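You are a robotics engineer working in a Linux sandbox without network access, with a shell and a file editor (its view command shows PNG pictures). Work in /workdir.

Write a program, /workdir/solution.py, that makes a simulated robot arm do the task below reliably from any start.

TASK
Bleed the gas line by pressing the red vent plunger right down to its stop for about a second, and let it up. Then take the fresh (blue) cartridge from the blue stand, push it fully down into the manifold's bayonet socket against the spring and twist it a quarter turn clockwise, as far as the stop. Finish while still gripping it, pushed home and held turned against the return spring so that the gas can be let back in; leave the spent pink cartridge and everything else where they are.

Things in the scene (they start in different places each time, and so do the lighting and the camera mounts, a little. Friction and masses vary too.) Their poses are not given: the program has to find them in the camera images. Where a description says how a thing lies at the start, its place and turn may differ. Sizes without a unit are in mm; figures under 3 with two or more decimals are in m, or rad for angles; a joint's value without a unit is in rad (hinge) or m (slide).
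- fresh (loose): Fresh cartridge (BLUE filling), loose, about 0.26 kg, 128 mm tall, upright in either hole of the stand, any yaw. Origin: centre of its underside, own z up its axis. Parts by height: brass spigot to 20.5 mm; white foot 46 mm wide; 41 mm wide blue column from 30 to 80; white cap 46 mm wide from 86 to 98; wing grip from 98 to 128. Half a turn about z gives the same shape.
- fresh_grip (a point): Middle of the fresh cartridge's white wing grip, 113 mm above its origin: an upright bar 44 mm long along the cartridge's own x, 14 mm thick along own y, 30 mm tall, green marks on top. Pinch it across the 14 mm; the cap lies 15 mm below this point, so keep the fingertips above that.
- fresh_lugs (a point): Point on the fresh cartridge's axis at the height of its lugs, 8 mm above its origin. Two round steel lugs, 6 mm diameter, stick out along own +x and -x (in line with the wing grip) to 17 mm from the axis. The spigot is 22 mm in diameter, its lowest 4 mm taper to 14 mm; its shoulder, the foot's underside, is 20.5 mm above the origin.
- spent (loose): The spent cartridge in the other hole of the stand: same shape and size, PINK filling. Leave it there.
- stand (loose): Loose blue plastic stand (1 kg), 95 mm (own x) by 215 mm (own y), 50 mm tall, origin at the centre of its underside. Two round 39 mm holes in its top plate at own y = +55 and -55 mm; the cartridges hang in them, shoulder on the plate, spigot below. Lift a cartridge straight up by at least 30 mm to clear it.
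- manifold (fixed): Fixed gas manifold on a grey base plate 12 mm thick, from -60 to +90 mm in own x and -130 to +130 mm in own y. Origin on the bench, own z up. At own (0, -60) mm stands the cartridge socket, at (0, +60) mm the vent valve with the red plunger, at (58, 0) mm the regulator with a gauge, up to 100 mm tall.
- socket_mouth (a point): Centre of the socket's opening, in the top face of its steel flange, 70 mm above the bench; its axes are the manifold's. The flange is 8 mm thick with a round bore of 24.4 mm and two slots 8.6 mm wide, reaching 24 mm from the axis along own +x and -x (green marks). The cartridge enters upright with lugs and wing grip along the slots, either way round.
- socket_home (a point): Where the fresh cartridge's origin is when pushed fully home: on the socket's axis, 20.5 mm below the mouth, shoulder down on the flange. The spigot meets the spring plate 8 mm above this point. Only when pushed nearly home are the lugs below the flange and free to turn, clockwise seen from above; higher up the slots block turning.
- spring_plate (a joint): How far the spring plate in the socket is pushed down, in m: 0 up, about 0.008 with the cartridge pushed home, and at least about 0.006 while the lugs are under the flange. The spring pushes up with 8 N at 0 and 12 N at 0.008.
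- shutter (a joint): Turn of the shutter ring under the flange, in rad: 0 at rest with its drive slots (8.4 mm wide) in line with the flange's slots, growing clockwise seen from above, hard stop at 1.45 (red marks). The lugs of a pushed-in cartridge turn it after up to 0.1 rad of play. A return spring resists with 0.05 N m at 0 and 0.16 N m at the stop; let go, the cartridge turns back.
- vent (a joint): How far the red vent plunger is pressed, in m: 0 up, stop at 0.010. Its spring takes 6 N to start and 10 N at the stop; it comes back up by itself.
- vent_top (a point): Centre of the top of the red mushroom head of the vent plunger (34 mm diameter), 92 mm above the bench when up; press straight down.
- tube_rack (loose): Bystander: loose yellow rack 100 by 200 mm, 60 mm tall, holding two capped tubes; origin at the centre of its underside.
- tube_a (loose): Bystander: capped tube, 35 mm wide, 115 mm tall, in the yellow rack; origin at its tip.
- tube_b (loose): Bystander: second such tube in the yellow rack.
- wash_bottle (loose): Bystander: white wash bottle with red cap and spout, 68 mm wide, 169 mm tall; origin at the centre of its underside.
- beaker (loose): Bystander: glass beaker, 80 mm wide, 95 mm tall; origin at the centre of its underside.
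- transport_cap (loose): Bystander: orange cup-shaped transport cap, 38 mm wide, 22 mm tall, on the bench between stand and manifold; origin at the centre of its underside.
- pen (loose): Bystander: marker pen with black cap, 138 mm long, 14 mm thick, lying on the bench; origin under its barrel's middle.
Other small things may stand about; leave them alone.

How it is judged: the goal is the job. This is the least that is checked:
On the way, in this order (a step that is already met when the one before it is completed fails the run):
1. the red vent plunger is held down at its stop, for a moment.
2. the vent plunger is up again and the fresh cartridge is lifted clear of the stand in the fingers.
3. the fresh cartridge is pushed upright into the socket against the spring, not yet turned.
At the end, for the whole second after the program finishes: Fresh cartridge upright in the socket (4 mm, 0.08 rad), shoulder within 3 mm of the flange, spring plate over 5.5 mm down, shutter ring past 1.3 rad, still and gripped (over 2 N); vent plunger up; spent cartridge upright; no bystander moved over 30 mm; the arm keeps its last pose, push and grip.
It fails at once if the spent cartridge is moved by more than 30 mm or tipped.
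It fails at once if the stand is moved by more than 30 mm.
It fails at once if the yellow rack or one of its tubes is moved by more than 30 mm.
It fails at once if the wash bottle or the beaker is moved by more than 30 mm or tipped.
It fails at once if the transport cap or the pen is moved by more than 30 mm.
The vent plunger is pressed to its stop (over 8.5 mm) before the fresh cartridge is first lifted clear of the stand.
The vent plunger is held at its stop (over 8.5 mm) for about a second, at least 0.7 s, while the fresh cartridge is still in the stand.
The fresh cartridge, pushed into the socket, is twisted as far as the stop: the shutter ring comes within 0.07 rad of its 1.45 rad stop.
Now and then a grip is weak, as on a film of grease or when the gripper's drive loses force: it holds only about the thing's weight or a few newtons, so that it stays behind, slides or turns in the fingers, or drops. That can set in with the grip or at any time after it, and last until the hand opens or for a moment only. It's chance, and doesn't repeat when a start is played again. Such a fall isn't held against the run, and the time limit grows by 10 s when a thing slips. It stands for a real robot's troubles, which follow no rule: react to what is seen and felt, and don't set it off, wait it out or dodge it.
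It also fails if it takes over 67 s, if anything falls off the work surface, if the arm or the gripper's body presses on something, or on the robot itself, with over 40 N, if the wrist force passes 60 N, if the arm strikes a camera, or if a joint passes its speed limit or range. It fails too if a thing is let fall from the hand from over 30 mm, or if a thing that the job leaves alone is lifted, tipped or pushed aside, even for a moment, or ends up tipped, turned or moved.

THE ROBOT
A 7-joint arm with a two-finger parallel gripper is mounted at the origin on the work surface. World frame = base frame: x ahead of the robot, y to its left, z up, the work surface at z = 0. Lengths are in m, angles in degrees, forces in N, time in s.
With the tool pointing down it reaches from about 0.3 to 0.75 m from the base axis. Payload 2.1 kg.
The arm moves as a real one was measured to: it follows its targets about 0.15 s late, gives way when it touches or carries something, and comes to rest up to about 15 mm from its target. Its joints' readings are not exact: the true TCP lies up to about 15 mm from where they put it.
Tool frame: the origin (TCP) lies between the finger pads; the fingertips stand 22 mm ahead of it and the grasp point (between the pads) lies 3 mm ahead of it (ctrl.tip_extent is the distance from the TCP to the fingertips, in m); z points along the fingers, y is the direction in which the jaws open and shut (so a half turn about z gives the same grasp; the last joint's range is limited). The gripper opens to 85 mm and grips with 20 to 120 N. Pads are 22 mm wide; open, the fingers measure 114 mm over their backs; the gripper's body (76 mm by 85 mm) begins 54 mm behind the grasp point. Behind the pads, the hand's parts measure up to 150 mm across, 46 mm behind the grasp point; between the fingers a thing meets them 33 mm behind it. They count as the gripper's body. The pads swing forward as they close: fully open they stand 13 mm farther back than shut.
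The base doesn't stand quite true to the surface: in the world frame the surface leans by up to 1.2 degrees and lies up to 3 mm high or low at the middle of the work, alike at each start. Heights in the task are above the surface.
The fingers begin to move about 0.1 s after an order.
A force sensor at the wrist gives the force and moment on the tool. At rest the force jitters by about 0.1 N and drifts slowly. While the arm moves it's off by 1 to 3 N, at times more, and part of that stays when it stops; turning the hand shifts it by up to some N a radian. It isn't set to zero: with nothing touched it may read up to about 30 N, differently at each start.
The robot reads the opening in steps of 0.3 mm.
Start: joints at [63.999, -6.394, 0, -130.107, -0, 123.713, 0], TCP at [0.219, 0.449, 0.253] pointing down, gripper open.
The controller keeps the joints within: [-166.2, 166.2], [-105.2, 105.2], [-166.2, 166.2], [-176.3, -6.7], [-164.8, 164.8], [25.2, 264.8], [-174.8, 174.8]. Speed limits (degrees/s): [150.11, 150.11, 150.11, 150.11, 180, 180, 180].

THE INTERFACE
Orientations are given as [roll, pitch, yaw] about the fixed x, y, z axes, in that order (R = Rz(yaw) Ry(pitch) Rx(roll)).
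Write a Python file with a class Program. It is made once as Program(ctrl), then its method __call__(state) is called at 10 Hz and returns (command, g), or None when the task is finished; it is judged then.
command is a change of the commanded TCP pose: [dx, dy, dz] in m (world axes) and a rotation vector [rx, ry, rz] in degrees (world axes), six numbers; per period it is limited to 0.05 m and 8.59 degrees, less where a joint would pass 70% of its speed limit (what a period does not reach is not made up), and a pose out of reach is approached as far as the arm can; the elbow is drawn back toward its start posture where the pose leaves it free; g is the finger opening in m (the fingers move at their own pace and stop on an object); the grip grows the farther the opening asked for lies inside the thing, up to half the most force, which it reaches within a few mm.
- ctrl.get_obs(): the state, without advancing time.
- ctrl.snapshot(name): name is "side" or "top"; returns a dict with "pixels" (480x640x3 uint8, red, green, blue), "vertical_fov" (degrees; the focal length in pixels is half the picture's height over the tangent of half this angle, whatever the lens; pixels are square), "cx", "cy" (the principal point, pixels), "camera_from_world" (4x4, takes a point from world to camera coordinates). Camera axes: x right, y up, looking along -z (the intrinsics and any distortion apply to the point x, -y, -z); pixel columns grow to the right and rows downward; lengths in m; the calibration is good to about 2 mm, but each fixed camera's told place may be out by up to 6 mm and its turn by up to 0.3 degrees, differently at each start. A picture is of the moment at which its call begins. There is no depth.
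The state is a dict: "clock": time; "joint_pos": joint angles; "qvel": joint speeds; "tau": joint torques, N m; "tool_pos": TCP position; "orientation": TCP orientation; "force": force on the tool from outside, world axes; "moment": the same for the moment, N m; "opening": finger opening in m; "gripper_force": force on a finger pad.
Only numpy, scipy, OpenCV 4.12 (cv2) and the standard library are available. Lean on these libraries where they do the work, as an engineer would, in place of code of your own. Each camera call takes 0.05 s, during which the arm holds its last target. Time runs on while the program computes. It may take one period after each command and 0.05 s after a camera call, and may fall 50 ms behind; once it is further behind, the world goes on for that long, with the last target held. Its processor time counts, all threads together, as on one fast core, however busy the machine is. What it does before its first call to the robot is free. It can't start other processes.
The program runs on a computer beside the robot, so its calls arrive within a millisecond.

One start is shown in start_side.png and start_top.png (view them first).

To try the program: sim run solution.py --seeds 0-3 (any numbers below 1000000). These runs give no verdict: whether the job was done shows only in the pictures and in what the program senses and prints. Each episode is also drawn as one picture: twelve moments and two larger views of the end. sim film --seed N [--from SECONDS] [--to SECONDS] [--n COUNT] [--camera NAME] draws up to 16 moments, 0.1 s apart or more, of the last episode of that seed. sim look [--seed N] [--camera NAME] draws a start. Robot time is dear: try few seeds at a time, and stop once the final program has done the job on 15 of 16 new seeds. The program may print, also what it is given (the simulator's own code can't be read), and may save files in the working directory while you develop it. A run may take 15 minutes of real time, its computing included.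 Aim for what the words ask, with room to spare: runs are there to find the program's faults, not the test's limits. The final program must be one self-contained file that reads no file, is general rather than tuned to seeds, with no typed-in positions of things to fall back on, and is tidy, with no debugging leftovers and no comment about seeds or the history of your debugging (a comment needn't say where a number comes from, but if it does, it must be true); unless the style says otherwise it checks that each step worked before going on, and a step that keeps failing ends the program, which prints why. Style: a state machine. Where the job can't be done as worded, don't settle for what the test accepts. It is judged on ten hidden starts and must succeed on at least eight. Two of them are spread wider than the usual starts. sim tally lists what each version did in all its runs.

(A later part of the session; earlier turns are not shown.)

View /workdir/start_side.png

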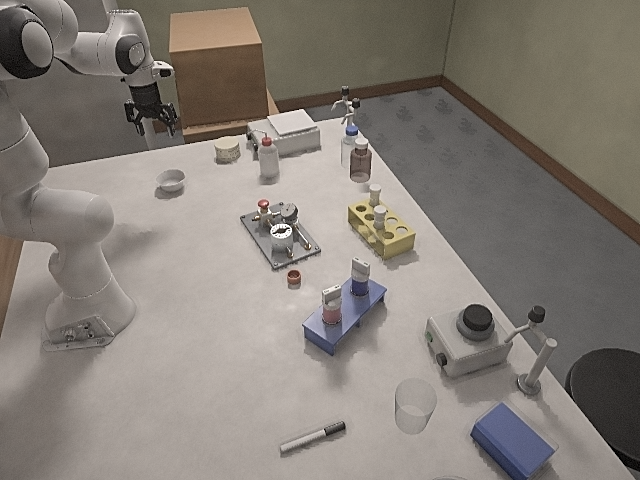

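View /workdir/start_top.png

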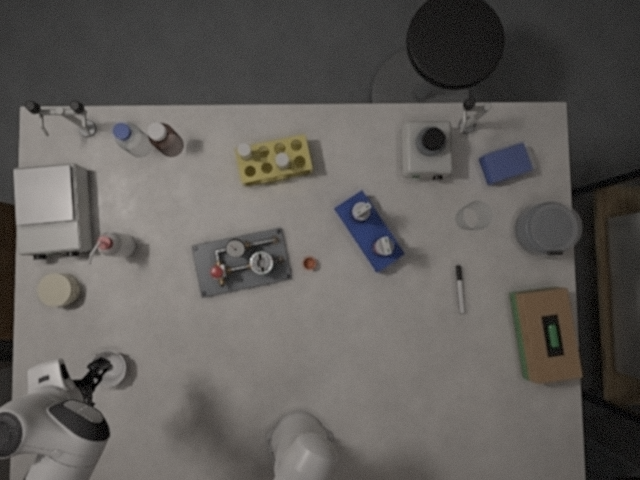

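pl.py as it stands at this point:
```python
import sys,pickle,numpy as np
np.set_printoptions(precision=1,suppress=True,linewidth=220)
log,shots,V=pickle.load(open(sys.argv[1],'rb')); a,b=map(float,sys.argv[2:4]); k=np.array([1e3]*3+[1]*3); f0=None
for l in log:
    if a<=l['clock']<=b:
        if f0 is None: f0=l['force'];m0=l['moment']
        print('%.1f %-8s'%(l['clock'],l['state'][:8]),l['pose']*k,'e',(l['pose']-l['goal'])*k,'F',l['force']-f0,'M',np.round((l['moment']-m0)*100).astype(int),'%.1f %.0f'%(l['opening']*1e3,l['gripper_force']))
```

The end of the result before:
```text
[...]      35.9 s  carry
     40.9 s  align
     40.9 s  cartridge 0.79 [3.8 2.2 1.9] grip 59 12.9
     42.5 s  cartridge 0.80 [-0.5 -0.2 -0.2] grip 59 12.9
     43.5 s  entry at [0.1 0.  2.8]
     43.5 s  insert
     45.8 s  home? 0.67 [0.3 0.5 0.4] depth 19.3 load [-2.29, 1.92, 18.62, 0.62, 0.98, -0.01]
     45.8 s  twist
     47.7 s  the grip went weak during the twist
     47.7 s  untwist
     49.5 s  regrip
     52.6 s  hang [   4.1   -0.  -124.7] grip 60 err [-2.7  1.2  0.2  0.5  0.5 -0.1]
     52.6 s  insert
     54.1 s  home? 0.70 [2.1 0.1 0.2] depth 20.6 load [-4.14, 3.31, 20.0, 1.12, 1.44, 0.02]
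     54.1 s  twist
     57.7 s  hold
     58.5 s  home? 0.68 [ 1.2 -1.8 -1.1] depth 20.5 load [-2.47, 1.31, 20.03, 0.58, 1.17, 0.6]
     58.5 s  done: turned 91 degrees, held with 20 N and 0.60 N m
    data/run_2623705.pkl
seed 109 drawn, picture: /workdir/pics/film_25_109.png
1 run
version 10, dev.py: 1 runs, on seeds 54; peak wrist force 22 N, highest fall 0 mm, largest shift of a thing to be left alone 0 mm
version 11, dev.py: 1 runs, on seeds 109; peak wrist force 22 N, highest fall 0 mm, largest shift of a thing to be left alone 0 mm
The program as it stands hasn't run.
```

```bash
cd /workdir && python3 pl.py data/run_2623705.pkl 20 21.8;  python3 pl.py data/run_2623705.pkl 25.6 29; python3 pl.py data/run_2623705.pkl 49 54.2
```

View /workdir/pics/film_25_109.png

```text
20.0 grasp    [625.9 323.4 167.8  -0.9  -0.8  11.9] e [-0.6  1.   5.5  0.4  0.2 -0.1] F [0. 0. 0.] M [0 0 0] 58.0 0
20.1 grasp    [625.8 323.5 166.   -0.9  -0.8  11.9] e [-0.7  1.2  5.5  0.4  0.2 -0.1] F [0.1 0.1 0.1] M [1 0 1] 58.0 0
20.2 grasp    [625.8 323.4 164.2  -0.9  -0.8  11.9] e [-0.6  1.1  5.5  0.4  0.2 -0.1] F [-0.  -0.3  0.3] M [-1 -1  1] 58.0 0
20.3 grasp    [626.  323.1 162.4  -1.   -0.9  11.9] e [-0.5  0.8  3.7  0.3  0.2 -0.1] F [-0.   0.1  0.3] M [-1  1  1] 58.0 0
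20.4 grasp    [626.1 322.8 160.6  -1.   -0.9  11.9] e [-0.3  0.5  1.9  0.2  0.1 -0.1] F [-0.5 -0.2 -0. ] M [-1 -1  0] 58.0 0
20.5 grasp    [626.1 323.  159.4  -1.   -0.9  11.9] e [-0.3  0.7  0.7  0.3  0.1 -0.1] F [0.3 0.1 0.1] M [ 2 -1  0] 44.7 0
20.6 grasp    [626.1 323.6 159.2  -1.   -0.9  11.9] e [-0.4  1.2  0.6  0.3  0.1 -0.1] F [ 0.1 -0.7  1.1] M [-23  -8  -1] 29.8 0
20.7 grasp    [626.4 323.2 159.2  -1.   -1.   11.9] e [-0.   0.9  0.6  0.3  0.1 -0.1] F [ 0.3 -0.2  1.4] M [ -8 -14  -3] 14.9 3
20.8 grasp    [626.5 323.4 159.4  -0.9  -1.   11.9] e [ 0.1  1.   0.7  0.3  0.1 -0.1] F [-0.4  0.3  3.7] M [-3  9  0] 12.9 60
20.9 grasp    [626.5 323.4 159.3  -0.9  -1.   11.9] e [ 0.1  1.1  0.7  0.3  0.1 -0.1] F [-0.   0.3 -0.2] M [4 0 1] 13.6 30
21.0 find_win [626.5 323.5 159.3  -0.9  -1.   11.9] e [ 0.1  1.1  0.6  0.3  0.1 -0.1] F [ 0.2  0.3 -0.2] M [-3 -3  1] 13.9 9
21.1 find_win [626.5 323.4 159.3  -0.9  -1.   11.9] e [ 0.1  1.1  0.6  0.3  0.1 -0.1] F [0.1 0.1 0.4] M [-2 -2  0] 13.9 9
21.2 find_win [626.5 323.5 159.2  -0.9  -1.   11.9] e [ 0.   1.1  0.6  0.4  0.1 -0.1] F [0.1 0.1 0.2] M [0 1 1] 27.1 0
21.3 find_win [626.5 323.4 159.2  -0.9  -0.9  11.9] e [ 0.   1.1  0.6  0.4  0.1 -0.1] F [-0.   0.2  0.4] M [0 1 2] 42.0 0
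21.4 find_win [626.5 323.4 159.2  -0.9  -0.9  11.9] e [ 0.   1.1 -3.4  0.4  0.1 -0.1] F [-0.1  0.1  0.4] M [-1  0  0] 56.6 0
21.5 find_win [626.5 323.5 159.2  -0.9  -0.9  11.9] e [  0.    1.1 -13.7   0.4   0.1  -0.1] F [0.  0.2 0.1] M [-1  0  1] 58.0 0
21.6 find_win [626.5 323.5 159.3  -0.9  -1.   11.9] e [  0.1   1.1 -28.3   0.4   0.1  -0.1] F [-0.2  0.1 -0.3] M [-1  1  1] 58.0 0
21.7 find_win [627.8 324.2 162.4  -0.8  -1.2  11.9] e [  1.4   1.9 -41.9   0.5  -0.2  -0.1] F [-0.2 -0.  -1.7] M [-2  4  1] 58.0 0
25.7 grasp    [628.9 323.5 164.2  -1.3  -1.   12. ] e [-0.  -0.   5.5 -0.  -0.  -0. ] F [0. 0. 0.] M [0 0 0] 58.0 0
25.8 grasp    [628.9 323.5 162.4  -1.3  -1.   12. ] e [-0.  -0.   3.7 -0.  -0.  -0. ] F [-0.2  0.4 -0.3] M [-1  1  1] 58.0 0
25.9 grasp    [628.9 323.5 160.6  -1.3  -1.   12. ] e [-0.  -0.   1.9 -0.  -0.  -0. ] F [-0.4 -0.2 -0.2] M [ 0  1 -1] 58.0 0
26.0 grasp    [628.9 323.5 159.4  -1.3  -1.   12. ] e [ 0.1  0.   0.8 -0.  -0.  -0. ] F [-0.4  0.1 -0.6] M [-1  0 -1] 44.7 0
26.1 grasp    [629.  323.6 159.3  -1.3  -1.1  12. ] e [ 0.1  0.1  0.6 -0.  -0.  -0. ] F [-0.5 -0.1 -0.1] M [-1  0 -1] 29.8 0
26.2 grasp    [629.1 323.6 159.3  -1.3  -1.1  12. ] e [ 0.2  0.1  0.6  0.  -0.  -0. ] F [-0.6  0.4  0.3] M [23  7  0] 14.6 1
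26.3 grasp    [629.2 323.9 159.4  -1.2  -1.1  12. ] e [ 0.4  0.3  0.8  0.  -0.1  0. ] F [-0.5 -0.2  1.5] M [ 0 10  0] 12.9 60
26.4 lift     [629.3 323.8 159.4  -1.2  -1.1  12. ] e [ 0.4  0.3 -1.   0.  -0.1 -0. ] F [-0.5 -0.3  0.6] M [ 3 11  0] 12.9 60
26.5 lift     [629.3 323.8 159.4  -1.2  -1.1  12. ] e [ 0.4  0.3 -2.8  0.  -0.1 -0. ] F [-0.7 -0.1  0.4] M [ 2 10  0] 12.9 60
26.6 lift     [629.4 324.  159.8  -1.2  -1.1  12. ] e [ 0.6  0.5 -4.2  0.1 -0.1  0. ] F [-0.8 -0.4 -3.1] M [-2  3  0] 12.9 59
26.7 lift     [629.8 324.5 161.5  -1.2  -1.2  12. ] e [ 1.   0.9 -4.4  0.1 -0.1  0. ] F [-0.9  0.1 -3.8] M [-1  2  0] 12.9 59
26.8 lift     [629.5 324.5 163.6  -1.2  -1.1  12. ] e [ 0.7  1.  -4.1  0.  -0.   0. ] F [-0.8  0.3 -3.3] M [-2 10  2] 12.9 59
26.9 lift     [629.4 324.3 165.8  -1.2  -1.1  12. ] e [ 0.6  0.8 -3.6  0.  -0.   0. ] F [-0.2  0.1 -3.5] M [-2  5  1] 12.9 59
27.0 lift     [629.4 324.1 167.9  -1.2  -1.1  12. ] e [ 0.6  0.6 -3.4  0.  -0.  -0. ] F [-0.6 -0.2 -2.8] M [-1  4  0] 12.9 59
27.1 lift     [629.4 323.8 169.7  -1.2  -1.1  12. ] e [ 0.5  0.3 -3.4  0.1 -0.  -0. ] F [-0.3 -0.1 -2.8] M [-1  2  0] 12.9 59
27.2 lift     [629.3 323.7 171.4  -1.2  -1.1  11.9] e [ 0.4  0.2 -3.4  0.1 -0.  -0.1] F [-0.2 -0.6 -3.5] M [-2  1  0] 12.9 59
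27.3 lift     [629.2 323.8 173.2  -1.2  -1.1  12. ] e [  0.3   0.2 -10.7   0.1  -0.   -0. ] F [-0.5 -0.1 -3.2] M [-2  2 -1] 12.9 59
27.4 lift     [629.2 323.9 175.   -1.2  -1.1  12. ] e [ 0.3  0.4 -8.9  0.1 -0.  -0. ] F [-0.8  0.1 -3.4] M [-5  8  0] 12.9 59
27.5 put_back [629.5 324.  176.5  -1.2  -1.2  12. ] e [ 0.7  0.5 -5.5  0.1 -0.2 -0. ] F [-0.3  0.2 -3. ] M [-1 -1  0] 12.9 59
27.6 put_back [629.8 323.9 177.3  -1.1  -1.2  12. ] e [ 0.9  0.4 -2.9  0.1 -0.2 -0. ] F [-0.3  0.1 -3.1] M [-2  0  0] 12.9 59
27.7 put_back [629.8 323.8 177.3  -1.1  -1.3  12. ] e [ 1.   0.3 -1.1  0.1 -0.2 -0. ] F [-0.3  0.2 -3.1] M [-2  1  0] 12.9 59
27.8 put_back [629.8 323.8 177.3  -1.2  -1.2  12. ] e [ 0.9  0.2  0.6  0.1 -0.2 -0. ] F [-0.3  0.1 -3.2] M [-2 -1  1] 12.9 59
27.9 put_back [629.4 323.6 176.7  -1.2  -1.2  12. ] e [ 0.5  0.1  1.8  0.1 -0.2 -0. ] F [-0.3  0.2 -3.1] M [-1 -1  0] 12.9 59
28.0 put_back [628.4 323.1 175.3  -1.3  -1.   12. ] e [-0.5 -0.4  2.3  0.  -0.  -0. ] F [-0.7  0.1 -3.3] M [-1  1  0] 12.9 59
28.1 put_back [627.4 322.7 173.7  -1.3  -0.9  12. ] e [-1.4 -0.8  2.4 -0.1  0.2 -0. ] F [-0.7  0.4 -3.4] M [ 0  1 -1] 12.9 59
28.2 put_back [626.9 322.4 171.9  -1.4  -0.7  12. ] e [-1.9 -1.1  2.5 -0.2  0.3 -0. ] F [-0.3 -0.2 -2.7] M [ 1 -1 -1] 12.9 59
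28.3 put_back [626.7 322.2 170.2  -1.5  -0.6  12. ] e [-2.2 -1.3  2.5 -0.2  0.4 -0. ] F [-0.2  0.2 -3.1] M [-1  1  1] 12.9 59
28.4 put_back [627.1 322.5 168.4  -1.5  -0.7  12. ] e [-1.8 -1.1  2.5 -0.2  0.4 -0. ] F [-0.4  0.4 -2.8] M [0 0 0] 12.9 59
28.5 put_back [627.8 322.9 166.6  -1.4  -0.8  12. ] e [-1.  -0.7  2.5 -0.2  0.2  0. ] F [-0.3 -0.2 -2.5] M [0 0 0] 12.9 59
28.6 put_back [628.4 323.2 164.7  -1.4  -0.9  12. ] e [-0.4 -0.3  2.4 -0.1  0.2  0. ] F [-0.8 -0.3 -3. ] M [ 0 -1 -1] 12.9 59
28.7 put_back [628.6 323.3 162.7  -1.4  -0.9  12. ] e [-0.2 -0.2  2.3 -0.1  0.1  0. ] F [-0.5 -0.5 -2.8] M [ 0 -1  1] 12.9 59
28.8 find_win [628.6 323.3 160.9  -1.4  -0.9  12. ] e [-0.2 -0.3  0.5 -0.1  0.1  0. ] F [-0.4  0.2 -2.7] M [1 0 0] 12.9 59
28.9 find_win [628.6 323.2 159.5  -1.4  -0.9  12. ] e [-0.3 -0.3 -1.  -0.1  0.1  0. ] F [-0.7 -0.2 -1.5] M [-2  6  1] 12.9 59
29.0 find_win [629.2 323.5 159.7  -1.3  -1.1  12. ] e [ 0.3  0.  -0.7 -0.  -0.   0. ] F [-0.6 -0.3 -0.2] M [0 0 1] 26.4 0
49.0 untwist  [ 393.5 -273.9  180.1   -0.4   -0.8  -24.1] e [  2.7  -1.9   8.5  -0.2  -0.7 -14.5] F [0. 0. 0.] M [0 0 0] 12.9 61
49.1 untwist  [ 393.6 -273.7  180.1   -0.4   -0.8  -19.1] e [  2.8  -1.7   9.1  -0.2  -0.7 -12.5] F [-0.2 -0.3 -0.1] M [-2 -5  0] 12.9 61
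49.2 untwist  [ 393.7 -273.6  180.1   -0.4   -0.8  -14.2] e [ 2.9 -1.6  9.1 -0.2 -0.6 -7.5] F [ 0.  -0.2  0.2] M [-4 -9  0] 12.9 61
49.3 untwist  [ 393.7 -273.4  180.1   -0.4   -0.8  -10.1] e [ 2.9 -1.4  9.  -0.2 -0.6 -3.5] F [-0.  -0.3  0.7] M [-20 -10  -5] 12.9 61
49.4 untwist  [ 393.7 -273.4  180.1   -0.4   -0.8   -8.1] e [ 2.9 -1.4  9.  -0.2 -0.6 -1.4] F [-0.3 -0.3  0.1] M [-16  -9  -4] 12.9 61
49.5 regrip   [ 393.7 -273.4  180.1   -0.4   -0.8   -7.3] e [ 2.9 -1.4  7.2 -0.2 -0.6 -0.7] F [-0.4 -0.2  0.4] M [-17  -9  -5] 12.9 61
49.6 regrip   [ 393.7 -273.4  180.1   -0.4   -0.8   -7. ] e [ 2.9 -1.4  5.4 -0.2 -0.6 -0.4] F [-0.5 -0.2  0.3] M [-16  -8  -5] 12.9 61
49.7 regrip   [ 393.5 -273.2  180.9   -0.4   -0.7   -7. ] e [ 2.6 -1.2  4.5 -0.1 -0.6 -0.4] F [ 0.8 -1.4 -2.4] M [-74 -59  -5] 12.9 61
49.8 regrip   [ 393.5 -273.3  184.7   -0.3   -0.6   -7. ] e [ 2.7 -1.3  6.4 -0.1 -0.5 -0.4] F [ 1.1 -2.2 -2.4] M [-94 -57  -5] 12.9 61
49.9 regrip   [ 393.4 -273.1  187.4   -0.3   -0.6   -7. ] e [ 2.6 -1.1  7.4 -0.1 -0.5 -0.4] F [ 1.3 -3.  -4.2] M [-119  -70   -5] 12.9 60
50.0 regrip   [ 392.8 -272.7  187.6   -0.2   -0.5   -7. ] e [ 2.  -0.8  5.8  0.  -0.4 -0.4] F [ 2.3 -2.4 -5.9] M [-109  -99   -5] 12.9 60
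50.1 regrip   [ 392.7 -272.6  187.7   -0.2   -0.5   -7. ] e [ 1.9 -0.7  4.   0.  -0.4 -0.3] F [ 2.  -2.2 -6.8] M [-104  -96   -5] 12.9 60
50.2 regrip   [ 392.  -272.2  187.7   -0.1   -0.3   -7. ] e [ 1.2 -0.2 -4.9  0.1 -0.2 -0.3] F [ 2.5 -3.  -9.8] M [-138 -104   -6] 12.9 60
50.3 regrip   [ 392.  -272.2  187.8   -0.1   -0.3   -6.9] e [ 1.2 -0.2 -4.8  0.1 -0.2 -0.2] F [  2.3  -3.5 -10.8] M [-145 -103   -6] 12.9 59
50.4 regrip   [ 392.  -272.2  188.    -0.1   -0.3   -6.9] e [ 1.2 -0.2 -4.7  0.1 -0.2 -0.2] F [ 1.1 -1.8 -9.1] M [-77 -56  -5] 26.4 0
50.5 regrip   [ 392.2 -272.3  188.6   -0.1   -0.4   -6.9] e [ 1.3 -0.3 -4.1  0.1 -0.3 -0.2] F [ 1.2 -1.5 -9.2] M [-74 -57  -5] 28.1 0
50.6 regrip   [ 392.3 -272.3  189.    -0.2   -0.4   -6.9] e [ 1.1 -0.4 -6.1  0.1 -0.3 -0.2] F [ 1.1 -1.8 -9.3] M [-76 -55  -4] 28.1 0
50.7 regrip   [ 392.3 -272.4  189.    -0.2   -0.4   -6.9] e [  0.5  -0.4 -10.6   0.1  -0.3  -0.2] F [ 1.1 -1.4 -9.3] M [-76 -55  -4] 28.1 0
50.8 regrip   [ 392.4 -272.4  189.5   -0.2   -0.5   -6.9] e [  0.3  -0.5 -12.6   0.   -0.4  -0.2] F [ 1.3 -1.6 -9.7] M [-76 -55  -6] 28.1 0
50.9 regrip   [ 393.1 -272.9  191.7   -0.4   -0.7   -6.9] e [  1.   -1.  -10.3  -0.1  -0.6  -0.2] F [ 0.5 -1.8 -9.5] M [-76 -53  -4] 28.1 0
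51.0 regrip   [ 394.4 -273.7  195.5   -0.6   -1.1   -6.9] e [ 2.2 -1.8 -6.6 -0.4 -1.  -0.2] F [ 1.2 -1.5 -8.7] M [-76 -55  -5] 28.1 0
51.1 regrip   [ 394.7 -274.   198.1   -0.7   -1.3   -6.9] e [ 2.6 -2.  -4.  -0.5 -1.2 -0.2] F [ 1. -2. -9.] M [-75 -53  -4] 28.1 0
51.2 regrip   [ 394.6 -273.9  198.7   -0.7   -1.3   -6.9] e [ 2.5 -2.  -1.6 -0.5 -1.2 -0.2] F [ 1.1 -1.7 -9.1] M [-76 -54  -4] 28.1 0
51.3 regrip   [ 394.5 -273.8  198.7   -0.7   -1.3   -6.9] e [ 2.4 -1.9  0.2 -0.5 -1.2 -0.2] F [ 1.1 -1.7 -9.2] M [-77 -56  -5] 28.1 0
51.4 regrip   [ 393.3 -272.8  198.1   -0.5   -1.    -6.9] e [ 1.2 -0.8  1.4 -0.3 -0.9 -0.2] F [ 0.9 -1.8 -9.4] M [-75 -54  -5] 28.1 0
51.5 regrip   [ 392.2 -271.4  197.5   -0.3   -0.7   -6.8] e [ 0.1  0.5  2.6 -0.1 -0.6 -0.2] F [ 1.3 -1.8 -9. ] M [-75 -55  -5] 28.1 0
51.6 regrip   [ 391.9 -270.8  197.2   -0.2   -0.5   -6.8] e [-0.2  1.1  4.1  0.  -0.4 -0.1] F [ 0.9 -1.7 -9.2] M [-76 -55  -5] 28.1 0
51.7 regrip   [ 391.7 -270.7  196.2   -0.2   -0.5   -6.8] e [-0.4  1.3  4.9  0.1 -0.3 -0.1] F [ 1.2 -2.  -9.1] M [-76 -56  -6] 28.1 0
51.8 regrip   [ 391.3 -270.4  194.4   -0.1   -0.3   -6.8] e [-0.8  1.6  4.9  0.2 -0.2 -0.1] F [ 0.9 -1.8 -9.4] M [-77 -57  -4] 28.1 0
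51.9 regrip   [ 390.8 -270.   192.3    0.1   -0.1   -6.8] e [-1.4  1.9  4.6  0.3  0.  -0.1] F [ 0.8 -1.3 -9.3] M [-76 -57  -4] 28.1 0
52.0 regrip   [ 390.3 -269.7  190.4    0.2    0.1   -6.8] e [-1.8  2.2  2.7  0.5  0.2 -0.1] F [ 1.1 -1.9 -8.9] M [-77 -57  -4] 28.1 0
52.1 regrip   [ 389.9 -269.4  188.7    0.3    0.3   -6.8] e [-2.3  2.5  1.   0.6  0.4 -0.1] F [ 0.7 -1.8 -9.5] M [-77 -57  -4] 28.1 0
52.2 regrip   [ 389.6 -269.3  187.7    0.4    0.4   -6.8] e [-2.5  2.7  0.   0.6  0.5 -0.1] F [ 1.7 -0.6 -7.2] M [-34 -68  -4] 14.6 2
52.3 regrip   [ 389.3 -270.7  187.8    0.2    0.4   -6.7] e [-2.8  1.2  0.2  0.5  0.5 -0.1] F [ 1.  -3.2 -6.9] M [-118  -60   -6] 12.9 60
52.4 regrip   [ 389.4 -270.7  187.9    0.2    0.4   -6.7] e [-2.7  1.2  0.2  0.5  0.5 -0.1] F [ 1.  -3.1 -8.7] M [-129  -52   -6] 12.9 60
52.5 regrip   [ 389.4 -270.7  187.9    0.2    0.4   -6.7] e [-2.7  1.2  0.2  0.5  0.5 -0.1] F [ 0.9 -3.  -8.5] M [-123  -55   -5] 12.9 60
52.6 insert   [ 389.4 -270.7  187.9    0.2    0.4   -6.7] e [-2.7  1.2  2.   0.5  0.5 -0.1] F [ 1.1 -3.1 -8.5] M [-128  -53   -5] 12.9 60
52.7 insert   [ 389.4 -270.7  187.9    0.2    0.4   -6.7] e [-2.7  1.2  3.8  0.5  0.5 -0.1] F [ 0.9 -3.  -8.5] M [-125  -54   -4] 12.9 60
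52.8 insert   [ 389.4 -270.7  187.8    0.2    0.4   -6.7] e [-2.7  1.2  5.6  0.5  0.5 -0.1] F [ 0.9 -3.  -7.6] M [-125  -51   -4] 12.9 60
52.9 insert   [ 389.4 -270.7  187.8    0.2    0.4   -6.7] e [-2.7  1.3  7.3  0.5  0.5 -0.1] F [ 0.7 -3.  -6.1] M [-121  -47   -5] 12.9 60
53.0 insert   [ 389.5 -270.7  187.8    0.2    0.4   -6.7] e [-2.6  1.3  9.1  0.4  0.5 -0.1] F [ 0.1 -2.7 -4.2] M [-109  -23   -4] 12.9 61
53.1 insert   [ 389.6 -270.7  187.6    0.2    0.4   -6.7] e [-2.5  1.2 10.7  0.4  0.5 -0. ] F [-0.4 -2.5 -3.3] M [-103   -9   -5] 12.9 61
53.2 insert   [ 389.7 -270.8  186.6    0.2    0.4   -6.7] e [-2.3  1.2 11.5  0.5  0.5 -0. ] F [-0.8 -2.5 -2.8] M [-96   4  -2] 12.9 61
53.3 insert   [ 389.9 -270.8  185.     0.2    0.5   -6.7] e [-2.   1.1 11.7  0.5  0.6 -0. ] F [-1.1 -1.9 -2.7] M [-89  15  -2] 12.9 61
53.4 insert   [ 390.1 -271.   183.5    0.3    0.5   -6.7] e [-1.7  1.  12.   0.5  0.6 -0. ] F [-1.1 -1.8 -1.9] M [-84  23  -2] 12.9 61
53.5 insert   [ 390.2 -271.   182.4    0.3    0.5   -6.7] e [-1.5  0.9 12.7  0.5  0.7 -0. ] F [-1.1 -1.6 -1.2] M [-74  31  -2] 12.9 61
53.6 insert   [ 390.3 -271.1  181.4    0.3    0.6   -6.7] e [-1.2  0.8 13.5  0.5  0.7 -0. ] F [-1.6 -1.4 -0.3] M [-64  41  -4] 12.9 61
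53.7 insert   [ 390.4 -271.2  180.3    0.3    0.6   -6.7] e [-0.9  0.7 14.2  0.6  0.7 -0. ] F [-1.7 -1.3 -0.1] M [-56  47  -2] 12.9 61
53.8 insert   [ 390.6 -271.3  180.     0.3    0.5   -6.7] e [-0.3  0.6 15.7  0.5  0.7 -0. ] F [-2.4 -0.4  3.4] M [-24  64  -3] 12.9 62
53.9 insert   [ 390.8 -271.5  179.9    0.2    0.5   -6.7] e [ 0.4  0.3 16.9  0.5  0.6 -0. ] F [-2.5  0.6  5.8] M [-1 60 -3] 12.9 62
54.0 insert   [ 391.1 -271.7  179.8    0.2    0.4   -6.7] e [ 1.1 -0.2 17.4  0.4  0.5 -0. ] F [-2.8  1.   8.4] M [20 66 -4] 12.9 63
54.1 twist    [ 391.2 -271.8  179.8    0.1    0.3   -6.7] e [ 1.2 -0.4 17.3  0.4  0.4  2. ] F [-3.1  1.6 10.8] M [36 88 -3] 12.9 63
```

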